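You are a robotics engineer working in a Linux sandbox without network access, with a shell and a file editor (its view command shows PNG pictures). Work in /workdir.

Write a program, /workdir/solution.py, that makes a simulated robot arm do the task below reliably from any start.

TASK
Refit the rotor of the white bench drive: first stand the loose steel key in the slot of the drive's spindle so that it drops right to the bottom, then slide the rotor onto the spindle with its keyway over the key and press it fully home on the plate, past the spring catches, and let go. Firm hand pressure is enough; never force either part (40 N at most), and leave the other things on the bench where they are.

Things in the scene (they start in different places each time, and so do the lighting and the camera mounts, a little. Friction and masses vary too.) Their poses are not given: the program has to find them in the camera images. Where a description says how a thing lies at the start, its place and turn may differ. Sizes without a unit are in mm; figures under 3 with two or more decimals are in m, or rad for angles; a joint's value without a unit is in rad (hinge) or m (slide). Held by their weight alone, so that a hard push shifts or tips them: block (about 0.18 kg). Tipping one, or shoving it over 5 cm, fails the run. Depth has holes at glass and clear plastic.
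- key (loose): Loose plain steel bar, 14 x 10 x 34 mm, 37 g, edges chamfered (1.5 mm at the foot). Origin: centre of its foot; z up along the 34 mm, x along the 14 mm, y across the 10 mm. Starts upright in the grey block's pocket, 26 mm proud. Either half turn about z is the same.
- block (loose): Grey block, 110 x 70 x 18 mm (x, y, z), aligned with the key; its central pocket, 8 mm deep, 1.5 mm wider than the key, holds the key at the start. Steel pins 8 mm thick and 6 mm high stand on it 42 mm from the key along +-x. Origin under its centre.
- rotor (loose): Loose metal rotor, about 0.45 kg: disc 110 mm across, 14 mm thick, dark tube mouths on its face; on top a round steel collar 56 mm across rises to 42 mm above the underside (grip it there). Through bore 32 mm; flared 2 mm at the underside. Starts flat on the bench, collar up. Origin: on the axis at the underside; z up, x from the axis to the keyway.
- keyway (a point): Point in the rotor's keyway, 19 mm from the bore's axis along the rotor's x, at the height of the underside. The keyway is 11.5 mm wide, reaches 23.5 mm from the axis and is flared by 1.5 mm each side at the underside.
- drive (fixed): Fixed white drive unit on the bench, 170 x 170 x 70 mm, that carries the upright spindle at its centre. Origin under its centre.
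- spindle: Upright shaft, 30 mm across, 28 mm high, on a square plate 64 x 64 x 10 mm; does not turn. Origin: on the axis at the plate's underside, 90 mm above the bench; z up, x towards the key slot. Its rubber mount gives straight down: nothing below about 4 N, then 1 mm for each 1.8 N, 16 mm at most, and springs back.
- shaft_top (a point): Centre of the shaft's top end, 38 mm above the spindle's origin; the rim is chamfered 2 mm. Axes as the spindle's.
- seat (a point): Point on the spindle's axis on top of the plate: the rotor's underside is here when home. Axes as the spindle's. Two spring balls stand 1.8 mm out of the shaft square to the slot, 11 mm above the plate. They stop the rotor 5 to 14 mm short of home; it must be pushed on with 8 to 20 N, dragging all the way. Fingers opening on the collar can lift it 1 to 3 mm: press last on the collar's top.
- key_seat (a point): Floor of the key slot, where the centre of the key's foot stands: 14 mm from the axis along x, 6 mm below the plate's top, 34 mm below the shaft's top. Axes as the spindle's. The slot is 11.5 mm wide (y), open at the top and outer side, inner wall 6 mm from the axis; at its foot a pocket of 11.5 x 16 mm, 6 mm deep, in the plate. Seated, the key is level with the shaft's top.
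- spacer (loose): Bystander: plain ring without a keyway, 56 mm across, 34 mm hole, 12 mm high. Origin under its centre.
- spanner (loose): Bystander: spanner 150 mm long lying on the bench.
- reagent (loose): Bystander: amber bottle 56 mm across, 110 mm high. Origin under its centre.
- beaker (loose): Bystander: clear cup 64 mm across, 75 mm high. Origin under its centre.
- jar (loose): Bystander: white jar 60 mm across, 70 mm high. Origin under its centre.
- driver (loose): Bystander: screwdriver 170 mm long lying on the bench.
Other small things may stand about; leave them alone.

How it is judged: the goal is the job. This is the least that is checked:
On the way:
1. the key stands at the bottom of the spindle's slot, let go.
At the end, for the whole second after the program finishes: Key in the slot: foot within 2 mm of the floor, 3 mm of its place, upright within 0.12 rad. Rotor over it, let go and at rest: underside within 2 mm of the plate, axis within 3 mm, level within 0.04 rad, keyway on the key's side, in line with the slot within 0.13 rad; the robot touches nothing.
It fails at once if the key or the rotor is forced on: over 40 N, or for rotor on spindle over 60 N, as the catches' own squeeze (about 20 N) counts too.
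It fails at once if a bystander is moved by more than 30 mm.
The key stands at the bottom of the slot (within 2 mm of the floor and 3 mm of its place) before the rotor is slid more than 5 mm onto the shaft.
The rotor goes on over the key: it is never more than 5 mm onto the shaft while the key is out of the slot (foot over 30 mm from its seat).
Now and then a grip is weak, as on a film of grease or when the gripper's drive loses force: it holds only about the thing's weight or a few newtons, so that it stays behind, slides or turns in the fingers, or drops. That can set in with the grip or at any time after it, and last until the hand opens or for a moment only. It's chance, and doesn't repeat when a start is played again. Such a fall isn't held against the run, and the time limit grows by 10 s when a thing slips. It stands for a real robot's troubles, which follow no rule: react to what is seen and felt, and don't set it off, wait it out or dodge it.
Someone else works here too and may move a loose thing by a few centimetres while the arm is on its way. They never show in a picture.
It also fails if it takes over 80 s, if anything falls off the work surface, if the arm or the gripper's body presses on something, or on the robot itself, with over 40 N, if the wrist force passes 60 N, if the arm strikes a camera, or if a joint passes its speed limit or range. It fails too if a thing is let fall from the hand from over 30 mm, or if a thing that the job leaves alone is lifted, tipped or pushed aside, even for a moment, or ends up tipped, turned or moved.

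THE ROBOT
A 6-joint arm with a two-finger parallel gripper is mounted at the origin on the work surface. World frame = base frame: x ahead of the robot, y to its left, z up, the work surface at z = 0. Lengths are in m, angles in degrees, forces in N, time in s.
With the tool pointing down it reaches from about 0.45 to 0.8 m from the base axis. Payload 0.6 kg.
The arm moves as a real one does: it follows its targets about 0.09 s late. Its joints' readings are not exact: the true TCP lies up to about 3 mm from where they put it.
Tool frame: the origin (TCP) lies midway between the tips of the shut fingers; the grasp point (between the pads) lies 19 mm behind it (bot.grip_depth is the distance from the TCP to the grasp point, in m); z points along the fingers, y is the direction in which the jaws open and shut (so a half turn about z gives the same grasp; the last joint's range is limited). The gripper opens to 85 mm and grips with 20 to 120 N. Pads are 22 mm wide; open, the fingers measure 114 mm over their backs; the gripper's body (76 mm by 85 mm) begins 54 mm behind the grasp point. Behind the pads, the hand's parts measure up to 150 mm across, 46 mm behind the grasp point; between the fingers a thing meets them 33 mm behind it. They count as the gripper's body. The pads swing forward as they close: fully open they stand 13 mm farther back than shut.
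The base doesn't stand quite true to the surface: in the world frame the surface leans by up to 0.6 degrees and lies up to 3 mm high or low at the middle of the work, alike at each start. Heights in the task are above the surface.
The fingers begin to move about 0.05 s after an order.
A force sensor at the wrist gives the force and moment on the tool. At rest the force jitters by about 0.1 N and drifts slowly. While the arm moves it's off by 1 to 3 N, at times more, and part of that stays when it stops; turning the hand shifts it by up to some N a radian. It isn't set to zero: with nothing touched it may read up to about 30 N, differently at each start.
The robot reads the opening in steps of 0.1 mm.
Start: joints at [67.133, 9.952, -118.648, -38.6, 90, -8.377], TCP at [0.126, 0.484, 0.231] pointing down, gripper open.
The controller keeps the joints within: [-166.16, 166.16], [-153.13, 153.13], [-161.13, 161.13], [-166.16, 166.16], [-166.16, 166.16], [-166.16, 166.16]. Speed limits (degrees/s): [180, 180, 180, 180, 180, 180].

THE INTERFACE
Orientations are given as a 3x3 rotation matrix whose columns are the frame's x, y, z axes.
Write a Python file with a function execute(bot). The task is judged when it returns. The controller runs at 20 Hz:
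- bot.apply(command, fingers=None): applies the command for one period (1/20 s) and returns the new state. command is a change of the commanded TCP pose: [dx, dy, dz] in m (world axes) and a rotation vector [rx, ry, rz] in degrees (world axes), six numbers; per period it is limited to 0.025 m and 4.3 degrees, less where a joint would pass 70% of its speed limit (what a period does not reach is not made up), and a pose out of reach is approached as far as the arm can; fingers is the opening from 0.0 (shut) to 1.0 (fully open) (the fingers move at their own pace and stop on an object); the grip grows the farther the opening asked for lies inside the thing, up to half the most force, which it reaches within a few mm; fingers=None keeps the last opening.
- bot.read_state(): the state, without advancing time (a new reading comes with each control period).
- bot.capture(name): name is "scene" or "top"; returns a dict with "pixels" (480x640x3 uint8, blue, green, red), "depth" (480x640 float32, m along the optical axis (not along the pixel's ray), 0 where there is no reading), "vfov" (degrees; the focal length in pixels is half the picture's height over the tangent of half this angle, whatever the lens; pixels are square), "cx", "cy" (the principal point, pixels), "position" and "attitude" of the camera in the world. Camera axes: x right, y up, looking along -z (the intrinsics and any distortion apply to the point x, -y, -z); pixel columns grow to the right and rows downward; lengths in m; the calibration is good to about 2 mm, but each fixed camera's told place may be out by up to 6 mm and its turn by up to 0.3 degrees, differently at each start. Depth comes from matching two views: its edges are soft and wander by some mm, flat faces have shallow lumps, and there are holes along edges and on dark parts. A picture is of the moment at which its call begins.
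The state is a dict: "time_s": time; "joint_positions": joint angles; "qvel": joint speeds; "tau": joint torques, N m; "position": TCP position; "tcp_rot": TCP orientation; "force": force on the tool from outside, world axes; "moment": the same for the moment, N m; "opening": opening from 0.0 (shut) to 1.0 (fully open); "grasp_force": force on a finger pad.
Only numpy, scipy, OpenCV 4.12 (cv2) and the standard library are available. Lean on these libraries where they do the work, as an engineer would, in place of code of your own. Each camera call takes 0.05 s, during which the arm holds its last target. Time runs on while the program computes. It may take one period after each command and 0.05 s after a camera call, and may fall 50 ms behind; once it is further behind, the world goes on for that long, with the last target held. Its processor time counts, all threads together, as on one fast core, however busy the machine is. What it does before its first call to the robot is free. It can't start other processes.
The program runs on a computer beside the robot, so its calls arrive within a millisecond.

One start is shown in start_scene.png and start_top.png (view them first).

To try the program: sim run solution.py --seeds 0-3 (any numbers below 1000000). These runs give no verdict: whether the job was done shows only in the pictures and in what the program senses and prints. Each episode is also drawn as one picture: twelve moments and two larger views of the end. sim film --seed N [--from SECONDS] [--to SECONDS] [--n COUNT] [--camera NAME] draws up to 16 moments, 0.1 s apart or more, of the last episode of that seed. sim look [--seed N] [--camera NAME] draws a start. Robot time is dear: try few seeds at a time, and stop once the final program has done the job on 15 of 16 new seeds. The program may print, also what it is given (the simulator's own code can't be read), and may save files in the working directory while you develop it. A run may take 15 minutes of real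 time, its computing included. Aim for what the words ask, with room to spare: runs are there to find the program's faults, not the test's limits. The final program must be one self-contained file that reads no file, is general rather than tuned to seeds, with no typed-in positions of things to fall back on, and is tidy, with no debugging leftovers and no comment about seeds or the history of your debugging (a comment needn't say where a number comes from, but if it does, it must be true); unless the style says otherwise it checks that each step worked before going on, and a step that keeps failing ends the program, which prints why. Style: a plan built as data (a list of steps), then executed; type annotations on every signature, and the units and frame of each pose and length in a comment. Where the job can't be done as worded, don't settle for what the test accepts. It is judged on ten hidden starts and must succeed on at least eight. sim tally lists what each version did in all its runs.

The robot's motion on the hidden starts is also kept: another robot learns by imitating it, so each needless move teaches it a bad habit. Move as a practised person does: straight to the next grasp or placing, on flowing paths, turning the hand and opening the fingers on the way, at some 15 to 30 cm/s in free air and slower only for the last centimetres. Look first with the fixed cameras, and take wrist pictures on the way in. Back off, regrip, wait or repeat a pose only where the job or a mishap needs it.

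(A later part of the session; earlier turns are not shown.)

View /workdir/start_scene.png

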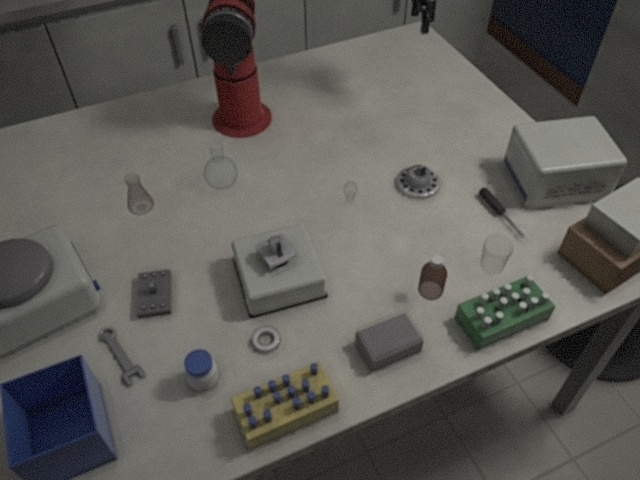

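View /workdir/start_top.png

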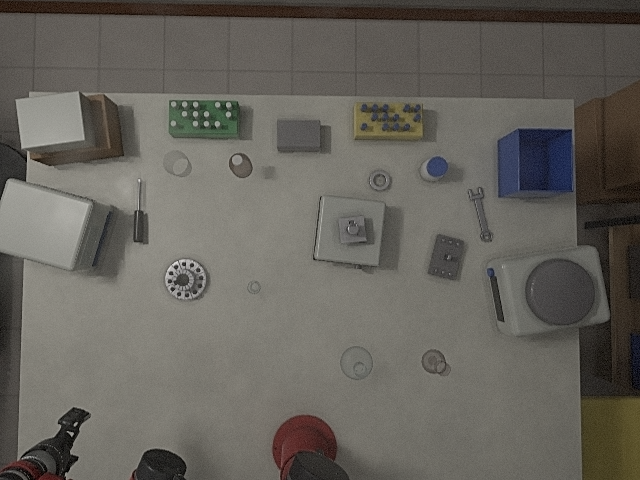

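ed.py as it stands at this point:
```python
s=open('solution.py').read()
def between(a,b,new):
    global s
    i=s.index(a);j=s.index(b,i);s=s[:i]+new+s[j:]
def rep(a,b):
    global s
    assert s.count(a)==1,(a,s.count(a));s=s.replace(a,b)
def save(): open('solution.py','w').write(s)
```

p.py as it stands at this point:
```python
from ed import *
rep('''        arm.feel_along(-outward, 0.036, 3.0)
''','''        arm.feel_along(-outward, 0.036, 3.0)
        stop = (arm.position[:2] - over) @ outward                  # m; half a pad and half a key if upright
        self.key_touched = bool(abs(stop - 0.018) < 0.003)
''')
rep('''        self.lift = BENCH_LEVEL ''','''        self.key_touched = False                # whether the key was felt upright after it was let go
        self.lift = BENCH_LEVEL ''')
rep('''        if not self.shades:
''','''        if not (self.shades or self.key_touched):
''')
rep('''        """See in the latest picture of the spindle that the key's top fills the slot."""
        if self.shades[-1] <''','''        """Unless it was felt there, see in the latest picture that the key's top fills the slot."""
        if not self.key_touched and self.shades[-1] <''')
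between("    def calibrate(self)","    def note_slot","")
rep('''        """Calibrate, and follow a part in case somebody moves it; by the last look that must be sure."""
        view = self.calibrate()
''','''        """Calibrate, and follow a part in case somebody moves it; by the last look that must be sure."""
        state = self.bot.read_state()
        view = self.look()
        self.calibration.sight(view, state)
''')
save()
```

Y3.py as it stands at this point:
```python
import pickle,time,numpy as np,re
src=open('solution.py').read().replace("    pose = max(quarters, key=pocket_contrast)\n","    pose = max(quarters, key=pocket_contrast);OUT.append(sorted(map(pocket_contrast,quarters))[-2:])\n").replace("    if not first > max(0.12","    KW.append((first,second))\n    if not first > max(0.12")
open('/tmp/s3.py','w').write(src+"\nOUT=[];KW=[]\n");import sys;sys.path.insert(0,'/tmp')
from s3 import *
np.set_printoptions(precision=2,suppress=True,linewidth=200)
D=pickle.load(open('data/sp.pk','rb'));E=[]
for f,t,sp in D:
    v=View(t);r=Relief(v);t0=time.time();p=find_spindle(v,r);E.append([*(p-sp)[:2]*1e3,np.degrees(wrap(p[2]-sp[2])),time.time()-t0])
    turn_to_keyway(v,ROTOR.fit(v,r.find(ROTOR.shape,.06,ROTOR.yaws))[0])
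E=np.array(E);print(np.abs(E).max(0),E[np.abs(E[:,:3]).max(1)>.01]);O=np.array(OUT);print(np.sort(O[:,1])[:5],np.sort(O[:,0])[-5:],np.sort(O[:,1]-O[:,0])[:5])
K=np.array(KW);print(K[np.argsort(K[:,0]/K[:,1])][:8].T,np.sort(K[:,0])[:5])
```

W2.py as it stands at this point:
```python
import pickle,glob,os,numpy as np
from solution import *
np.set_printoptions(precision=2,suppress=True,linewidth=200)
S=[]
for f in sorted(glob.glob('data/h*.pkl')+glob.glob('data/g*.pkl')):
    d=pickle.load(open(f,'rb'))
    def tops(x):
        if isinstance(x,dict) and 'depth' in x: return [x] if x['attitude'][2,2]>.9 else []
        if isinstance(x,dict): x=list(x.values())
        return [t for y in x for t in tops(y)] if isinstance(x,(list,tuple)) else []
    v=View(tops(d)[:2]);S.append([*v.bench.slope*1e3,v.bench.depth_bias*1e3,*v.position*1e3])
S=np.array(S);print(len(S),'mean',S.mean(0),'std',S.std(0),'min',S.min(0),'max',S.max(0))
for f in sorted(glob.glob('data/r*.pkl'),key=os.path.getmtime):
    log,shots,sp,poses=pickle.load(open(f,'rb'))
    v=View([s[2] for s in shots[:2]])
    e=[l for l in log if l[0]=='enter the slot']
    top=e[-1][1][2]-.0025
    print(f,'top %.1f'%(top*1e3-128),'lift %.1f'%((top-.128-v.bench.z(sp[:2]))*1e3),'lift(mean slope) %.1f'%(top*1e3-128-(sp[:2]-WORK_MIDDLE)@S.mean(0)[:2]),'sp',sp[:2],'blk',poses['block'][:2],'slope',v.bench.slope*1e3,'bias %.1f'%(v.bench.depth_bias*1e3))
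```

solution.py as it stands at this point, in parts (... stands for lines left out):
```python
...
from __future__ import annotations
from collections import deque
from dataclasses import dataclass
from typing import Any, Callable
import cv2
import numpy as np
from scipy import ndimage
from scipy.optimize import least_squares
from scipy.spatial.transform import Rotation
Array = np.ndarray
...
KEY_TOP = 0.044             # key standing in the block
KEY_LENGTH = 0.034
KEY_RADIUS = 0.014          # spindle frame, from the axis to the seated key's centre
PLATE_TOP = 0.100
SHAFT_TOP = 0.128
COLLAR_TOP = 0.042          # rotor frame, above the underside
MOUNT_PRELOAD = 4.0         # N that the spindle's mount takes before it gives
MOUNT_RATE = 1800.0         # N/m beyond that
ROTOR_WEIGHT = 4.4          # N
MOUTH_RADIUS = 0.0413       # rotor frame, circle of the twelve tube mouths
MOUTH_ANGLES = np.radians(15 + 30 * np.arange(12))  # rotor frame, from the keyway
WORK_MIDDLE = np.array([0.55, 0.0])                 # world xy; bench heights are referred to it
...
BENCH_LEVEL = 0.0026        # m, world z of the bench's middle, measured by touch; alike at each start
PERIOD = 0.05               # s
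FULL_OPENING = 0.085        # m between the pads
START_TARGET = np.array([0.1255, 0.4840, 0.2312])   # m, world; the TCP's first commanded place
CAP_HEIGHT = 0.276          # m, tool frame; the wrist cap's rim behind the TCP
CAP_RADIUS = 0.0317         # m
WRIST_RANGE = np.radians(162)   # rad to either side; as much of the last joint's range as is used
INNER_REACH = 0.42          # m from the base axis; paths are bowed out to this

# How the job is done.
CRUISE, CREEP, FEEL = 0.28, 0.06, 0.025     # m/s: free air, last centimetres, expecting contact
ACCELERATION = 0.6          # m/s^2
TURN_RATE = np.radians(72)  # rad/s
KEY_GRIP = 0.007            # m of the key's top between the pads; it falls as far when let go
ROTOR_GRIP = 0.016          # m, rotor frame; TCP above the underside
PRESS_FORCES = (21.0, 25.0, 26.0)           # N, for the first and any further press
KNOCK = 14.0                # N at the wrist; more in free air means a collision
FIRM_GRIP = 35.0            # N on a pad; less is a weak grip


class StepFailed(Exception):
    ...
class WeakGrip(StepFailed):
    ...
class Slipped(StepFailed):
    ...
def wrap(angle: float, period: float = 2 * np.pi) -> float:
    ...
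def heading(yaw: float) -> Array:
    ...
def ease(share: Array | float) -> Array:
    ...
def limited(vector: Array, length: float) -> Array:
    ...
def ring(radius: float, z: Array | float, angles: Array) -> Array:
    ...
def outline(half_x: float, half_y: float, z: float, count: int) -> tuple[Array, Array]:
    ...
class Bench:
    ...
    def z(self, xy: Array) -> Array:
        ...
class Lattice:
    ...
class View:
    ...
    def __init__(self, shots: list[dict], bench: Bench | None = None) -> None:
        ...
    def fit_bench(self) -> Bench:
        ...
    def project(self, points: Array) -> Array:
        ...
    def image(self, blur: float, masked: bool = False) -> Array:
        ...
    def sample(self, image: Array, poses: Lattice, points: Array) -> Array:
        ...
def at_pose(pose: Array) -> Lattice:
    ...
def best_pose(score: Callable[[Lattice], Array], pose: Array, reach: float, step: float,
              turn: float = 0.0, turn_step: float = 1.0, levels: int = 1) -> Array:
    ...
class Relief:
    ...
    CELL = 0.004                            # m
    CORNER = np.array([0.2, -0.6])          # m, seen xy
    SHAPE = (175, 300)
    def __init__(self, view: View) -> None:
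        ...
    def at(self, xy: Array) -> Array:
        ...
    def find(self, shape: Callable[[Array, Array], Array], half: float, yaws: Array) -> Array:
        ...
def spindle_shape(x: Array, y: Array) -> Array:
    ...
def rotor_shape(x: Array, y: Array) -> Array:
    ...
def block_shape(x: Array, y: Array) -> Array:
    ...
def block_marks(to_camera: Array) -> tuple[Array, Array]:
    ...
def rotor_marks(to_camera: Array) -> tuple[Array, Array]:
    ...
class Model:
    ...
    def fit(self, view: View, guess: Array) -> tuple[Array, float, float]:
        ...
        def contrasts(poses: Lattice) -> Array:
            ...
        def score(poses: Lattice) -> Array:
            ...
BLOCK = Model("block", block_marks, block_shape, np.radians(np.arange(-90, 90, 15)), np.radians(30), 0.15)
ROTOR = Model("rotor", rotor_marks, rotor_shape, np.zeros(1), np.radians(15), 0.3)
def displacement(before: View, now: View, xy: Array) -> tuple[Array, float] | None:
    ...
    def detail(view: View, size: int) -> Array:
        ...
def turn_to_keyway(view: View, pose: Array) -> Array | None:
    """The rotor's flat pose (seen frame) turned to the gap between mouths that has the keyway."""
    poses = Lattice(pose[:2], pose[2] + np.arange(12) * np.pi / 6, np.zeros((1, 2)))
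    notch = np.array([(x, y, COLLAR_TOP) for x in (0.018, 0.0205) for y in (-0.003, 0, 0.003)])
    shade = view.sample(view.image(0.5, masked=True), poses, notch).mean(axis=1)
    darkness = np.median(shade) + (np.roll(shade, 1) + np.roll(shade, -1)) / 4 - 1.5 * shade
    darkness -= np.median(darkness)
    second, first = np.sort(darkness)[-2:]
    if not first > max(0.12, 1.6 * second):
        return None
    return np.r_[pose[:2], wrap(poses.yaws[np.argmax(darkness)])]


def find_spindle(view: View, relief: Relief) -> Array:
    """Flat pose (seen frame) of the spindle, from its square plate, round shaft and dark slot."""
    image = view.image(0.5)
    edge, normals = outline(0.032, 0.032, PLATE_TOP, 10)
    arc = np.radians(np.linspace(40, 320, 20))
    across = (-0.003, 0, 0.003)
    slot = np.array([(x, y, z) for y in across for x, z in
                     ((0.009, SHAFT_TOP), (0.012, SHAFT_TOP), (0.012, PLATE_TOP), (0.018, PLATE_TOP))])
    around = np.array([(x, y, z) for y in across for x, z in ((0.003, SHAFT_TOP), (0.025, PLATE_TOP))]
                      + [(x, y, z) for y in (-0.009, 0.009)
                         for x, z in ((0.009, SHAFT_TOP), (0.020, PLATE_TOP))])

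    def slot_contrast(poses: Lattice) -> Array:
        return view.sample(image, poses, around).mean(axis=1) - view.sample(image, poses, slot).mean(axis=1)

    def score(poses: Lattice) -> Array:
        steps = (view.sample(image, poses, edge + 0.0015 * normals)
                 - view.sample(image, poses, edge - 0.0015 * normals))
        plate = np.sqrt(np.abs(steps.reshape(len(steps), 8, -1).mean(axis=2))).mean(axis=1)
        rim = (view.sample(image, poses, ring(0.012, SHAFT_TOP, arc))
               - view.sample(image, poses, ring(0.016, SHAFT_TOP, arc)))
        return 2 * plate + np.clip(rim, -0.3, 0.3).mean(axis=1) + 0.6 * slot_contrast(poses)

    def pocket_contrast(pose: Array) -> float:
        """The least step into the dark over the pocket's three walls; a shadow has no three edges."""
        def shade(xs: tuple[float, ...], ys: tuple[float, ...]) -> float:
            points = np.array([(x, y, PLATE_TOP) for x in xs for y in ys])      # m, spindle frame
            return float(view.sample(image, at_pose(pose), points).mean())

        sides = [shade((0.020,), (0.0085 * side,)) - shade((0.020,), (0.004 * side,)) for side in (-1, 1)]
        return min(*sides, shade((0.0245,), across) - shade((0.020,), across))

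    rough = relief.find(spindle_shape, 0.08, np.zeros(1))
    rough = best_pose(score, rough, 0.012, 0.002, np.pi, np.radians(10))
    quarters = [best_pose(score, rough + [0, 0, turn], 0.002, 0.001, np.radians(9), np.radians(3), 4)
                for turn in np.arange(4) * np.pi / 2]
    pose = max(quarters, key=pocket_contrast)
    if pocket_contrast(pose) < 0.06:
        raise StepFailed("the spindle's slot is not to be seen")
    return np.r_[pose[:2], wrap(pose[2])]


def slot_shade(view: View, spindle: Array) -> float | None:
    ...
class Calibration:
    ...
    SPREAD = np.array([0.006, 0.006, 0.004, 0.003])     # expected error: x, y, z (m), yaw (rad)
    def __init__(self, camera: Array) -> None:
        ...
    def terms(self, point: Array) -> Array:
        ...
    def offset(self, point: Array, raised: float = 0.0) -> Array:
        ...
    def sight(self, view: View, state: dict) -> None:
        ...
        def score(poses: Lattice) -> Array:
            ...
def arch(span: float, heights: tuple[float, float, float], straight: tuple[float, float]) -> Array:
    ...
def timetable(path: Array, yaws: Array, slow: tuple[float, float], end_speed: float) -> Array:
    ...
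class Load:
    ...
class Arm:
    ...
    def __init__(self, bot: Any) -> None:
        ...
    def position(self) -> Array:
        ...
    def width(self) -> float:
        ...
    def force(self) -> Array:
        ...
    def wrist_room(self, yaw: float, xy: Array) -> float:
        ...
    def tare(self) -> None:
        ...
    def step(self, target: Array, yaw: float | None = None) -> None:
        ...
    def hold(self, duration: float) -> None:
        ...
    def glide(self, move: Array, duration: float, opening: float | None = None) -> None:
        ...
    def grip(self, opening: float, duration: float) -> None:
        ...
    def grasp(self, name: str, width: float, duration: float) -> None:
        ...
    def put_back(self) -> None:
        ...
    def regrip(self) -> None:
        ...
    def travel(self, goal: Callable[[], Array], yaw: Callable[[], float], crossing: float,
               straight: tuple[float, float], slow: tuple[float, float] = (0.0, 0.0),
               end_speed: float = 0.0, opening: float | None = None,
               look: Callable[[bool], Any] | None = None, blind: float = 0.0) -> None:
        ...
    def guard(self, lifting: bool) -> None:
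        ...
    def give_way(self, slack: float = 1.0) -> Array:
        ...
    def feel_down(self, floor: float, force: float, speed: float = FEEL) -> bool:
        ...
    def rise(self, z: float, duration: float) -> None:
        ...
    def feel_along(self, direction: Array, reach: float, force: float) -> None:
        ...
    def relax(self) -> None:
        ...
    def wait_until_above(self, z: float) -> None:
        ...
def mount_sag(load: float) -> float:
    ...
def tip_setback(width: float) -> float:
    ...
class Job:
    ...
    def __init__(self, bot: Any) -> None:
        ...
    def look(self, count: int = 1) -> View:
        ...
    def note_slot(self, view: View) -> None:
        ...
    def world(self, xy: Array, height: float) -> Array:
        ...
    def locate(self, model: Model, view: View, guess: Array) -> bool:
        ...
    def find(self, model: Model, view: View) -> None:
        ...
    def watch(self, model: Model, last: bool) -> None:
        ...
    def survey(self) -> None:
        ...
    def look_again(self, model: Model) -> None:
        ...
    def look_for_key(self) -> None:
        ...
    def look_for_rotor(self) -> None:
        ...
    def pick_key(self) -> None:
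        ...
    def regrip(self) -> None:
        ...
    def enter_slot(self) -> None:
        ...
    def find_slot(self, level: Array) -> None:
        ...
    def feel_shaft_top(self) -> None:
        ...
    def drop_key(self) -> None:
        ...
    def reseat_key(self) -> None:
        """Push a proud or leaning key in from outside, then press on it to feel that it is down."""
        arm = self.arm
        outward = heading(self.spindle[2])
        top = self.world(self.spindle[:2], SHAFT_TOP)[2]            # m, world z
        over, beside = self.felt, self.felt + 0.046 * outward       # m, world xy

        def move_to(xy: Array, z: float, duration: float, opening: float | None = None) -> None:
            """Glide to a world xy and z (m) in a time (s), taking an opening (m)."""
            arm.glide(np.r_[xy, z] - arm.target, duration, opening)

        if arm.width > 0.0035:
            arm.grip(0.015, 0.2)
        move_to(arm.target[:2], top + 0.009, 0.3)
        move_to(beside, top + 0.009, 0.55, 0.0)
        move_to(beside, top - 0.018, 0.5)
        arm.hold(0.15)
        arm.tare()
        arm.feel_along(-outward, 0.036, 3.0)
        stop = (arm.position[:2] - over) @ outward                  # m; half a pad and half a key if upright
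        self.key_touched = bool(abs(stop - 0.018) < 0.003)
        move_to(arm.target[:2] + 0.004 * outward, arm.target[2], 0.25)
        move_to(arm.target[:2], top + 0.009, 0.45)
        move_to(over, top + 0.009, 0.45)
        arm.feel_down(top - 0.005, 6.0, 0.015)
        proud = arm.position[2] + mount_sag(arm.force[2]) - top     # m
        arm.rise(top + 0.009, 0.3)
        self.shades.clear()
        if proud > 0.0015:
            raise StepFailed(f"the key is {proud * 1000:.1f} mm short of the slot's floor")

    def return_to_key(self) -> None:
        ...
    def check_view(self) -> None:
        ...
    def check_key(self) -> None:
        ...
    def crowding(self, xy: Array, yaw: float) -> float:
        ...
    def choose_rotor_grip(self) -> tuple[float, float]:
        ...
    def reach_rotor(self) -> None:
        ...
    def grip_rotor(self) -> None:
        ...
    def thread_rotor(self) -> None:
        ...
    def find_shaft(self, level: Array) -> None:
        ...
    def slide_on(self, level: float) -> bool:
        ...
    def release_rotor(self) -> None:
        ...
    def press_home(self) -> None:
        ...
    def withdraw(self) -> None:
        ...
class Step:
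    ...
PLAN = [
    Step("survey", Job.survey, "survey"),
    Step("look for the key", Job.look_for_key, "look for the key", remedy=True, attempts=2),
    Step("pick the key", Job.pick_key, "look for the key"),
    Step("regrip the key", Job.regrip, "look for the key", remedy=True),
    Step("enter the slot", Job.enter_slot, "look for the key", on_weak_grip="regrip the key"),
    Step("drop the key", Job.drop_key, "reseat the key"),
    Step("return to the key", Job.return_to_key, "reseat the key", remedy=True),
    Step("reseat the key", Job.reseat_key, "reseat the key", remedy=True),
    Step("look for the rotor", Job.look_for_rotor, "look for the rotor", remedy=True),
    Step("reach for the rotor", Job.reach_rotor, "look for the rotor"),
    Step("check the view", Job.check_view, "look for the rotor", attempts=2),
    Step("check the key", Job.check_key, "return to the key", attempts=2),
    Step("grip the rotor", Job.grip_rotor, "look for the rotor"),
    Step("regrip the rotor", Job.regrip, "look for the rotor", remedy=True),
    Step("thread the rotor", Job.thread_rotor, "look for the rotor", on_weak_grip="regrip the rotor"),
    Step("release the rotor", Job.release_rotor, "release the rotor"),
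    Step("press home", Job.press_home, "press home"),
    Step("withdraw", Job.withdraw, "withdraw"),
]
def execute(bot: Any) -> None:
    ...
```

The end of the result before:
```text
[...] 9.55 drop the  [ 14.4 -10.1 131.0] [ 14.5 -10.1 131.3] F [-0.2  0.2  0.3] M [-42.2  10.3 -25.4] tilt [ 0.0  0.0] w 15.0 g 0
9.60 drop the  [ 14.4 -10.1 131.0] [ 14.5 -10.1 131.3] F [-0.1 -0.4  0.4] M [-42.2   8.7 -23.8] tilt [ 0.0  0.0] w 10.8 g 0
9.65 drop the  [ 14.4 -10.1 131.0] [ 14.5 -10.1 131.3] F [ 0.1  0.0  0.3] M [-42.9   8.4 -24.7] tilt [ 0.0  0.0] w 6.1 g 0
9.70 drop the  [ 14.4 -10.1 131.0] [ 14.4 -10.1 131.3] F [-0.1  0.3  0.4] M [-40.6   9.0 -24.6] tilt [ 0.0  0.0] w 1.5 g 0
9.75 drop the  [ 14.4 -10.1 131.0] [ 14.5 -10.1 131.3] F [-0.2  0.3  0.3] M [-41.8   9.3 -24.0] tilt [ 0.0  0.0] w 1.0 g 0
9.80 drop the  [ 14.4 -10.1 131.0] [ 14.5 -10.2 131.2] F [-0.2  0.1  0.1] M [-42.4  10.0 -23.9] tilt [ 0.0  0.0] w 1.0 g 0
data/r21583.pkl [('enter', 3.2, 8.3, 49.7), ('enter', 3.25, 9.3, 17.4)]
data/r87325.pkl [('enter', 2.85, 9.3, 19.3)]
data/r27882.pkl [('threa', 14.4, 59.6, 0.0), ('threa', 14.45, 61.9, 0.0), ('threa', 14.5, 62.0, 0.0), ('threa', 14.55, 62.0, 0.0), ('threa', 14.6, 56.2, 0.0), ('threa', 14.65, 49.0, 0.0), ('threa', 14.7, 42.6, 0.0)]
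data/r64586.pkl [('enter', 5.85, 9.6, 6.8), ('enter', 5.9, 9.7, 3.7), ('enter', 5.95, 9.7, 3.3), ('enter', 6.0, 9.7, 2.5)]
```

```bash
cd /workdir && cat > p.py <<'E'
from ed import *
rep("KEY_GRIP = 0.007            # m of the key's top between the pads; it falls as far when let go",
    "KEY_GRIP = 0.009            # m of the key between the pads: room to slip, yet a short fall when let go")
rep("@ outward                  # m; half a pad and half a key if upright","@ outward      # m; half a pad and half a key if it is upright")
save()
E
python3 p.py; awk 'length>108' solution.py; sim run solution.py --seeds 400-407 | tee f1.txt
```

```text
seed 400: ran (21.7 s)
  peaks (forces smoothed over 0.04 s; joint_speed as a share of its limit): {'wrist_N': 22.29, 'joint_speed': 0.38}
  printed:
    The key is seated and the rotor is home.
seed 401: ran (1.6 s)
  peaks (forces smoothed over 0.04 s; joint_speed as a share of its limit): {'wrist_N': 0.03, 'joint_speed': 0.0}
  printed:
    survey: the spindle's slot is not to be seen
    survey: the spindle's slot is not to be seen
    survey: the spindle's slot is not to be seen
    Stopped: 'survey' failed 3 times.
seed 402: ran (21.2 s)
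  peaks (forces smoothed over 0.04 s; joint_speed as a share of its limit): {'wrist_N': 21.31, 'joint_speed': 0.42}; upsets: ['rotor was moved 20 mm at 1.2 s']
  printed:
    The key is seated and the rotor is home.
seed 403: ran (21.35 s)
  peaks (forces smoothed over 0.04 s; joint_speed as a share of its limit): {'wrist_N': 21.46, 'joint_speed': 0.45}; upsets: ['rotor was moved 28 mm at 9.8 s']
  printed:
    The key is seated and the rotor is home.
seed 404: ran (21.55 s)
  peaks (forces smoothed over 0.04 s; joint_speed as a share of its limit): {'wrist_N': 22.48, 'joint_speed': 0.35}; upsets: ['rotor was moved 27 mm at 1.5 s']
  printed:
    The key is seated and the rotor is home.
seed 405: ran (20.9 s)
  peaks (forces smoothed over 0.04 s; joint_speed as a share of its limit): {'wrist_N': 21.44, 'joint_speed': 0.4}
  printed:
    The key is seated and the rotor is home.
seed 406: ran (20.55 s)
  peaks (forces smoothed over 0.04 s; joint_speed as a share of its limit): {'wrist_N': 21.35, 'joint_speed': 0.49}
  printed:
    The key is seated and the rotor is home.
seed 407: ran (22.75 s)
  peaks (forces smoothed over 0.04 s; joint_speed as a share of its limit): {'wrist_N': 22.0, 'joint_speed': 0.38}
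  printed:
    The key is seated and the rotor is home.
seed 400 drawn, picture: /workdir/pics/film_112_400.png
seed 402 drawn, picture: /workdir/pics/film_112_402.png
seed 403 drawn, picture: /workdir/pics/film_112_403.png
seed 404 drawn, picture: /workdir/pics/film_112_404.png
seed 405 drawn, picture: /workdir/pics/film_112_405.png
seed 406 drawn, picture: /workdir/pics/film_112_406.png
seed 407 drawn, picture: /workdir/pics/film_112_407.png
8 run
```

```bash
cd /workdir && cat grab.py; ls data/h* > before.txt; sim run grab.py --seeds 401 >/dev/null; ls data/h* | comm -13 before.txt -; sim run grab.py --seeds 130-179 | tail -2; ls data/h* | wc -l
```

```text
import numpy as np, pickle
def execute(bot):
    d={'top':[bot.capture('top') for i in range(2)]}
    tag='%05d'%(int(abs(d['top'][0]['position'][0])*1e7)%100000); print(tag)
    pickle.dump(d,open('data/h%s.pkl'%tag,'wb'))
data/h92082.pkl
    39593
50 run
81
```

```bash
cd /workdir && cat > Y4.py <<'E'
import pickle,glob,time,numpy as np,re,sys
src=open('solution.py').read().replace("    pose = max(quarters, key=pocket_contrast)\n","    pose = max(quarters, key=pocket_contrast);OUT.append((pose,list(map(pocket_contrast,quarters)),relief.find(spindle_shape, 0.08, np.zeros(1))))\n").replace("    if not first > max(0.12","    KW.append((first,second))\n    if not first > max(0.12")
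open('/tmp/s3.py','w').write(src+"\nOUT=[];KW=[]\n");sys.path.insert(0,'/tmp')
from s3 import *
np.set_printoptions(precision=2,suppress=True,linewidth=200)
old=pickle.load(open('data/sp.pk','rb'));names={d[0] for d in old}
D=[(f,pickle.load(open(f,'rb'))['top']) for f in sorted(glob.glob('data/h*.pkl')) if f not in names]
if len(sys.argv)>1: D+=[d[:2] for d in old]
s=np.linspace(.05,-.05,160);X,Y=np.meshgrid(s,s,indexing='ij');ims=[];rot=[];blk=[];R=[]
def im(v,p,z,k):
    g=v.sample(v.grey,at_pose(p),np.c_[X.ravel()*k,Y.ravel()*k,np.full(X.size,z)]).reshape(160,160);return np.clip(150+(g-np.median(g))*130,0,255).astype('u1')
for f,t in D:
    v=View(t);r=Relief(v)
    try: find_spindle(v,r)
    except StepFailed as e: print(f,e)
    p,c,ro=OUT[-1];ims.append(im(v,p,.1,1))
    a=ROTOR.fit(v,r.find(ROTOR.shape,.06,ROTOR.yaws));k=turn_to_keyway(v,a[0]);b=BLOCK.fit(v,r.find(BLOCK.shape,.06,BLOCK.yaws))
    rot.append(im(v,a[0] if k is None else k,.014,1.3));blk.append(im(v,b[0],.018,1.3))
    R.append([*sorted(c)[-2:],np.degrees(wrap(p[2])),*(p-ro)[:2]*1e3,*a[1:],*KW[-1],*b[1:]])
    if sorted(c)[-1]<.2 or sorted(c)[-2]>.12 or k is None or a[1]<.35 or b[1]<.2 or min(a[2],b[2])<.85 or abs(R[-1][2])>41: print(len(R)-1,f,np.array(R[-1]),p)
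R=np.array(R);print(len(R));print(R.min(0));print(R.max(0))
for n,L in(('va',ims),('vb',rot),('vc',blk)):
    L+=[0*L[0]]*(-len(L)%10);cv2.imwrite(n+'.png',np.vstack([np.hstack(L[i:i+10]) for i in range(0,len(L),10)]))
E
python3 Y4.py
```

View /workdir/va.png

```text
4 data/h06723.pkl [ 0.04  0.12 18.12 -1.    0.75  0.76  1.    2.06  0.06  0.21  1.  ] [0.57 0.06 0.32]
37 data/h72028.pkl [ 0.02  0.18  5.13 -4.12  2.    0.76  1.    2.45  0.28  0.35  1.  ] [0.67 0.12 0.09]
data/h92082.pkl the spindle's slot is not to be seen
47 data/h92082.pkl [   0.02    0.05 -151.5     1.88    0.88    0.65    1.      0.88    0.12    0.25    1.  ] [ 0.47 -0.1   3.64]
51
[  -0.02    0.05 -151.5    -4.12   -3.5     0.59    1.      0.44    0.04    0.2     1.  ]
[ 0.1   0.75 40.    4.5   3.    0.78  1.    2.45  0.28  0.42  1.  ]
```

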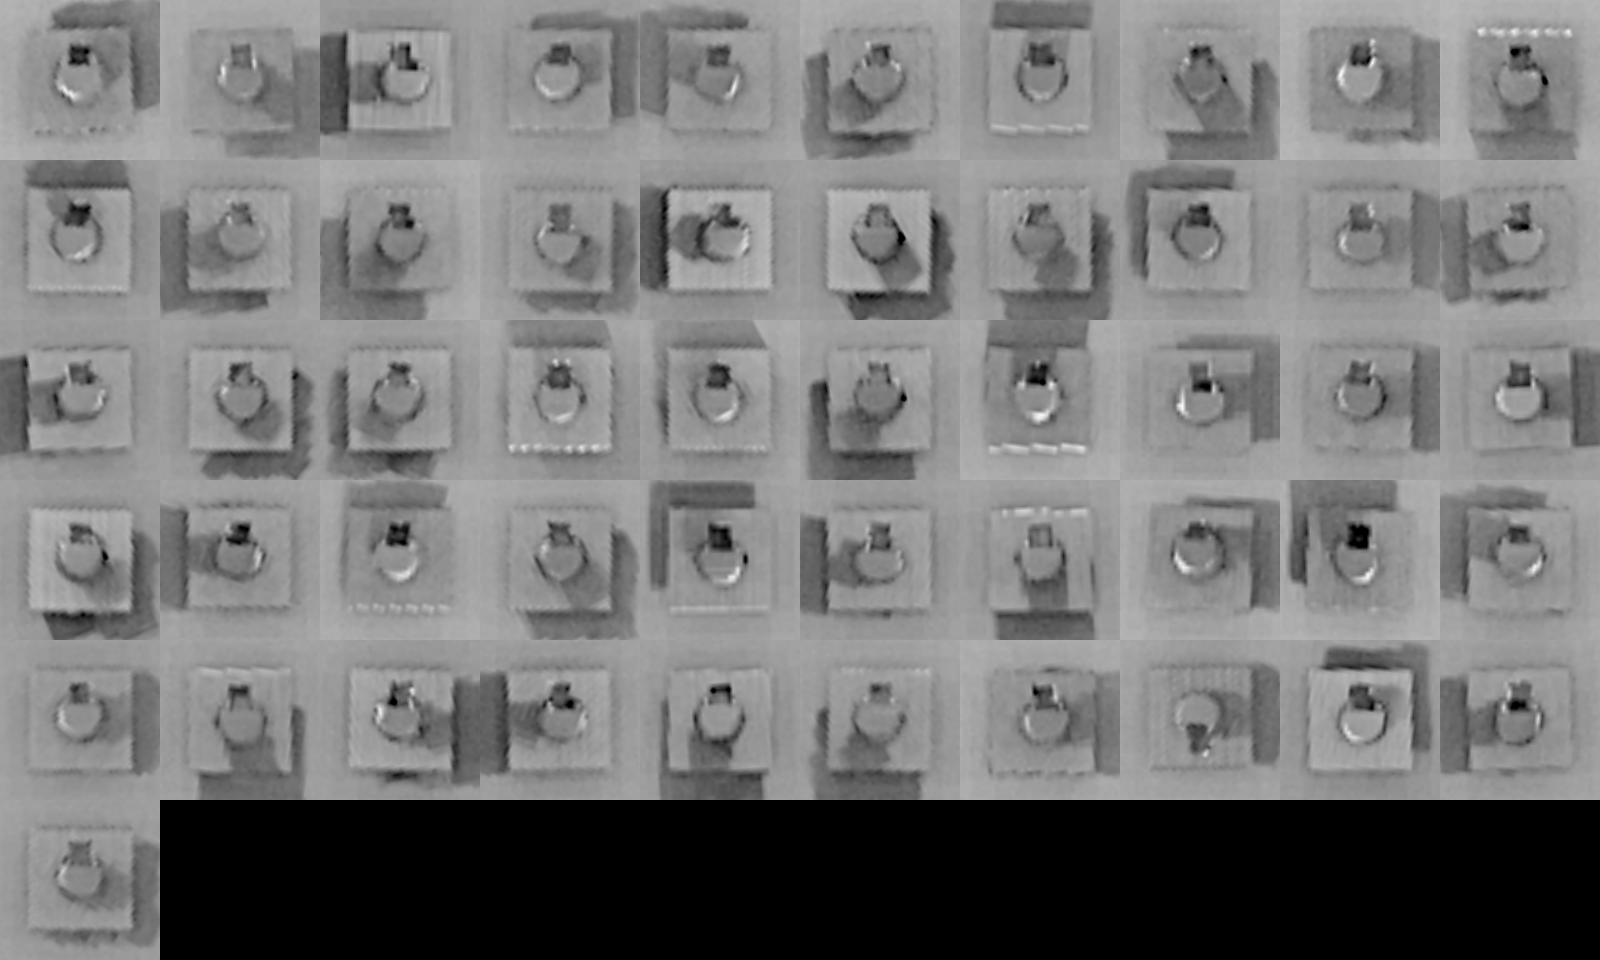

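```bash
cd /workdir && cat > Y5.py <<'E'
import pickle,glob,numpy as np
from solution import *
import solution
np.set_printoptions(precision=2,suppress=True,linewidth=200)
old=pickle.load(open('data/sp.pk','rb'));names={d[0] for d in old}
V=[(View(t),sp) for f,t,sp in old]
for f in sorted(glob.glob('data/h*.pkl')):
    if f in names: continue
    v=View(pickle.load(open(f,'rb'))['top'])
    import old as O
    sp=O.find_spindle(v,Relief(v));sp[2]=wrap(sp[2],np.pi/2);V.append((v,sp))
def G(xs,ys,z=.1): return np.array([(x*1e-3,y*1e-3,z) for x in xs for y in ys])
T=.128;F=[];a=[-3,0,3]
for v,sp in V:
    im=v.image(.5);L=Lattice(sp[:2],sp[2]+np.arange(4)*np.pi/2,np.zeros((1,2)));S=lambda P:v.sample(im,L,P).mean(1)
    o=(3*S(G([3],a,T))+3*S(G([25],a))+2*S(G([9],[-9,9],T))+2*S(G([20],[-9,9])))/10-(S(G([9,12],a,T))+S(G([12,18],a)))/2
    w=[S(G([20],[-8.5]))-S(G([20],[-4])),S(G([20],[8.5]))-S(G([20],[4])),S(G([24.5],a))-S(G([20],a))]
    u=[S(G([20],[-9]))-S(G([20],a)),S(G([20],[9]))-S(G([20],a)),S(G([25],a))-S(G([20],a))]
    F.append([o,*w,*u])
F=np.array(F);o=F[:,0];w=F[:,1:4];u=F[:,4:7];print(len(F))
for n,r in dict(old=o,wmin=w.min(1),wmed=np.median(w,1),wmean=w.mean(1),umin=u.min(1),umed=np.median(u,1),umean=u.mean(1),o_wmin=o+w.min(1),o_wmed=o+np.median(w,1),o_umin=o+u.min(1),o_2umin=o+2*u.min(1),o_2wmean=o+2*w.mean(1),o_2wmed=o+2*np.median(w,1)).items():
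    t,x=r[:,0],r[:,1:].max(1);print('%-9s'%n,'true',np.sort(t)[:4],'wrong',np.sort(x)[-4:],'margin',np.sort(t-x)[:5],'rel',np.sort((t-x)/np.median(t))[:4])
E
python3 Y5.py
```

View /workdir/vb.png

View /workdir/vc.png

```text
99
old       true [0.21 0.21 0.23 0.23] wrong [0.24 0.25 0.32 0.45] margin [-0.24 -0.04 -0.01  0.07  0.11] rel [-0.44 -0.07 -0.02  0.13]
wmin      true [-0.17  0.12  0.15  0.18] wrong [0.09 0.09 0.09 0.12] margin [-0.23  0.08  0.12  0.15  0.17] rel [-0.55  0.19  0.29  0.37]
wmed      true [0.24 0.32 0.33 0.34] wrong [0.16 0.18 0.22 0.27] margin [0.16 0.2  0.25 0.25 0.28] rel [0.3  0.37 0.46 0.46]
wmean     true [0.17 0.3  0.3  0.33] wrong [0.19 0.21 0.21 0.22] margin [0.1  0.21 0.24 0.25 0.25] rel [0.18 0.4  0.44 0.47]
umin      true [0.17 0.2  0.26 0.27] wrong [0.11 0.13 0.13 0.18] margin [0.11 0.18 0.2  0.24 0.27] rel [0.23 0.35 0.4  0.48]
umed      true [0.23 0.32 0.32 0.34] wrong [0.24 0.25 0.28 0.29] margin [0.16 0.21 0.23 0.24 0.24] rel [0.28 0.37 0.41 0.42]
umean     true [0.23 0.3  0.32 0.34] wrong [0.21 0.25 0.25 0.26] margin [0.18 0.21 0.21 0.22 0.22] rel [0.33 0.37 0.37 0.4 ]
o_wmin    true [0.26 0.38 0.53 0.57] wrong [0.24 0.24 0.27 0.28] margin [0.14 0.16 0.24 0.35 0.42] rel [0.15 0.17 0.25 0.36]
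o_wmed    true [0.59 0.6  0.61 0.63] wrong [0.29 0.29 0.33 0.46] margin [0.17 0.31 0.34 0.43 0.48] rel [0.15 0.29 0.32 0.39]
o_umin    true [0.4  0.59 0.59 0.6 ] wrong [0.22 0.24 0.28 0.29] margin [0.18 0.3  0.41 0.42 0.51] rel [0.17 0.28 0.39 0.4 ]
o_2umin   true [0.56 0.83 0.89 0.96] wrong [0.33 0.35 0.38 0.4 ] margin [0.36 0.63 0.69 0.72 0.75] rel [0.24 0.42 0.45 0.48]
o_2wmean  true [0.77 0.83 0.93 0.96] wrong [0.43 0.48 0.49 0.59] margin [0.58 0.59 0.65 0.73 0.74] rel [0.36 0.36 0.41 0.45]
o_2wmed   true [0.91 0.95 0.96 0.97] wrong [0.45 0.48 0.49 0.52] margin [0.57 0.63 0.67 0.7  0.72] rel [0.36 0.4  0.42 0.44]
```

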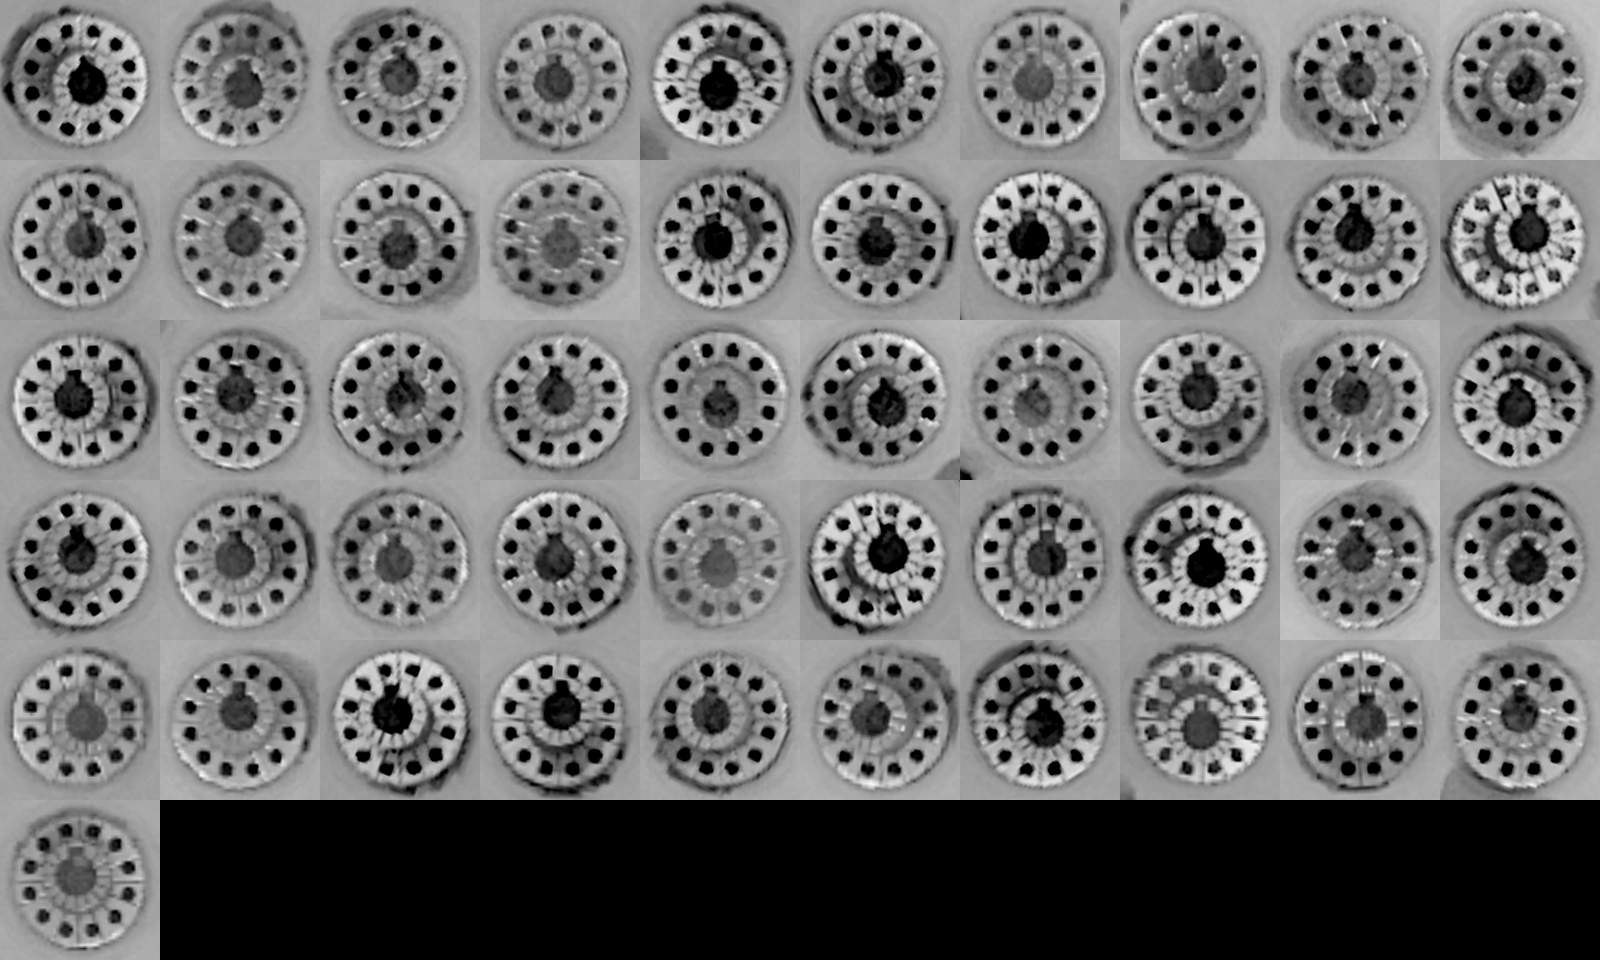

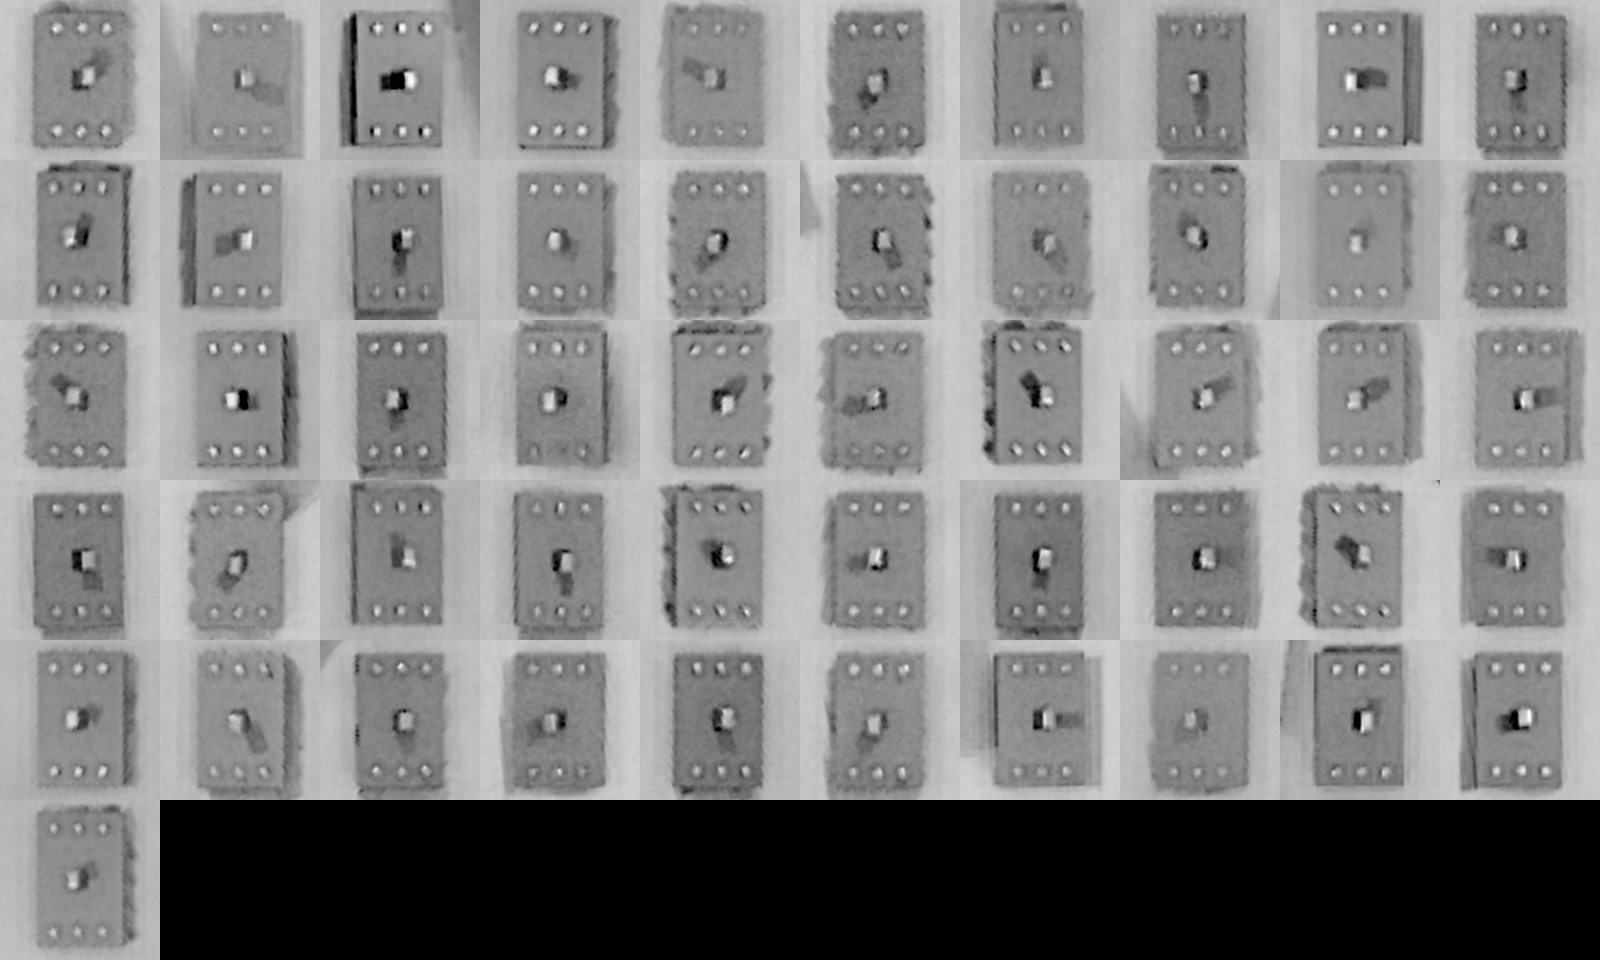

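```bash
cd /workdir && cat > p.py <<'E'
from ed import *
between("    def pocket_contrast(pose","    rough = relief.find(spindle_shape",'''    def slot_evidence(pose: Array) -> float:
        """The slot's darkness and the middling step over its pocket's walls, which shadows lack."""
        def shade(x: float, ys: tuple[float, ...]) -> float:
            points = np.array([(x, y, PLATE_TOP) for y in ys])      # m, spindle frame
            return float(view.sample(image, at_pose(pose), points).mean())

        walls = [shade(0.020, (0.0085 * side,)) - shade(0.020, (0.004 * side,)) for side in (-1, 1)]
        walls.append(shade(0.0245, across) - shade(0.020, across))
        return float(slot_contrast(at_pose(pose))[0] + 2 * np.median(walls))

''')
rep("key=pocket_contrast)","key=slot_evidence)")
rep("if pocket_contrast(pose) < 0.06:","if slot_evidence(pose) < 0.4:")
save()
E
python3 p.py; awk 'length>108' solution.py; sed -i 's/pocket_contrast/slot_evidence/g; s/sorted(c)\[-1\]<.2 or sorted(c)\[-2\]>.12/sorted(c)[-1]<.8 or sorted(c)[-2]>.55/' Y4.py; python3 Y4.py all
```

```text
88 data/h85553.pkl [  0.56   2.16 -10.     4.62   1.25   0.73   1.     1.16   0.12   0.34   1.  ] [ 0.51  0.02 -0.17]
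99
[  0.07   0.91 -37.37  -4.12  -4.13   0.54   1.     0.3    0.04   0.2    1.  ]
[ 0.56  3.57 40.    4.62  3.88  0.78  1.    2.55  0.28  0.42  1.  ]
```

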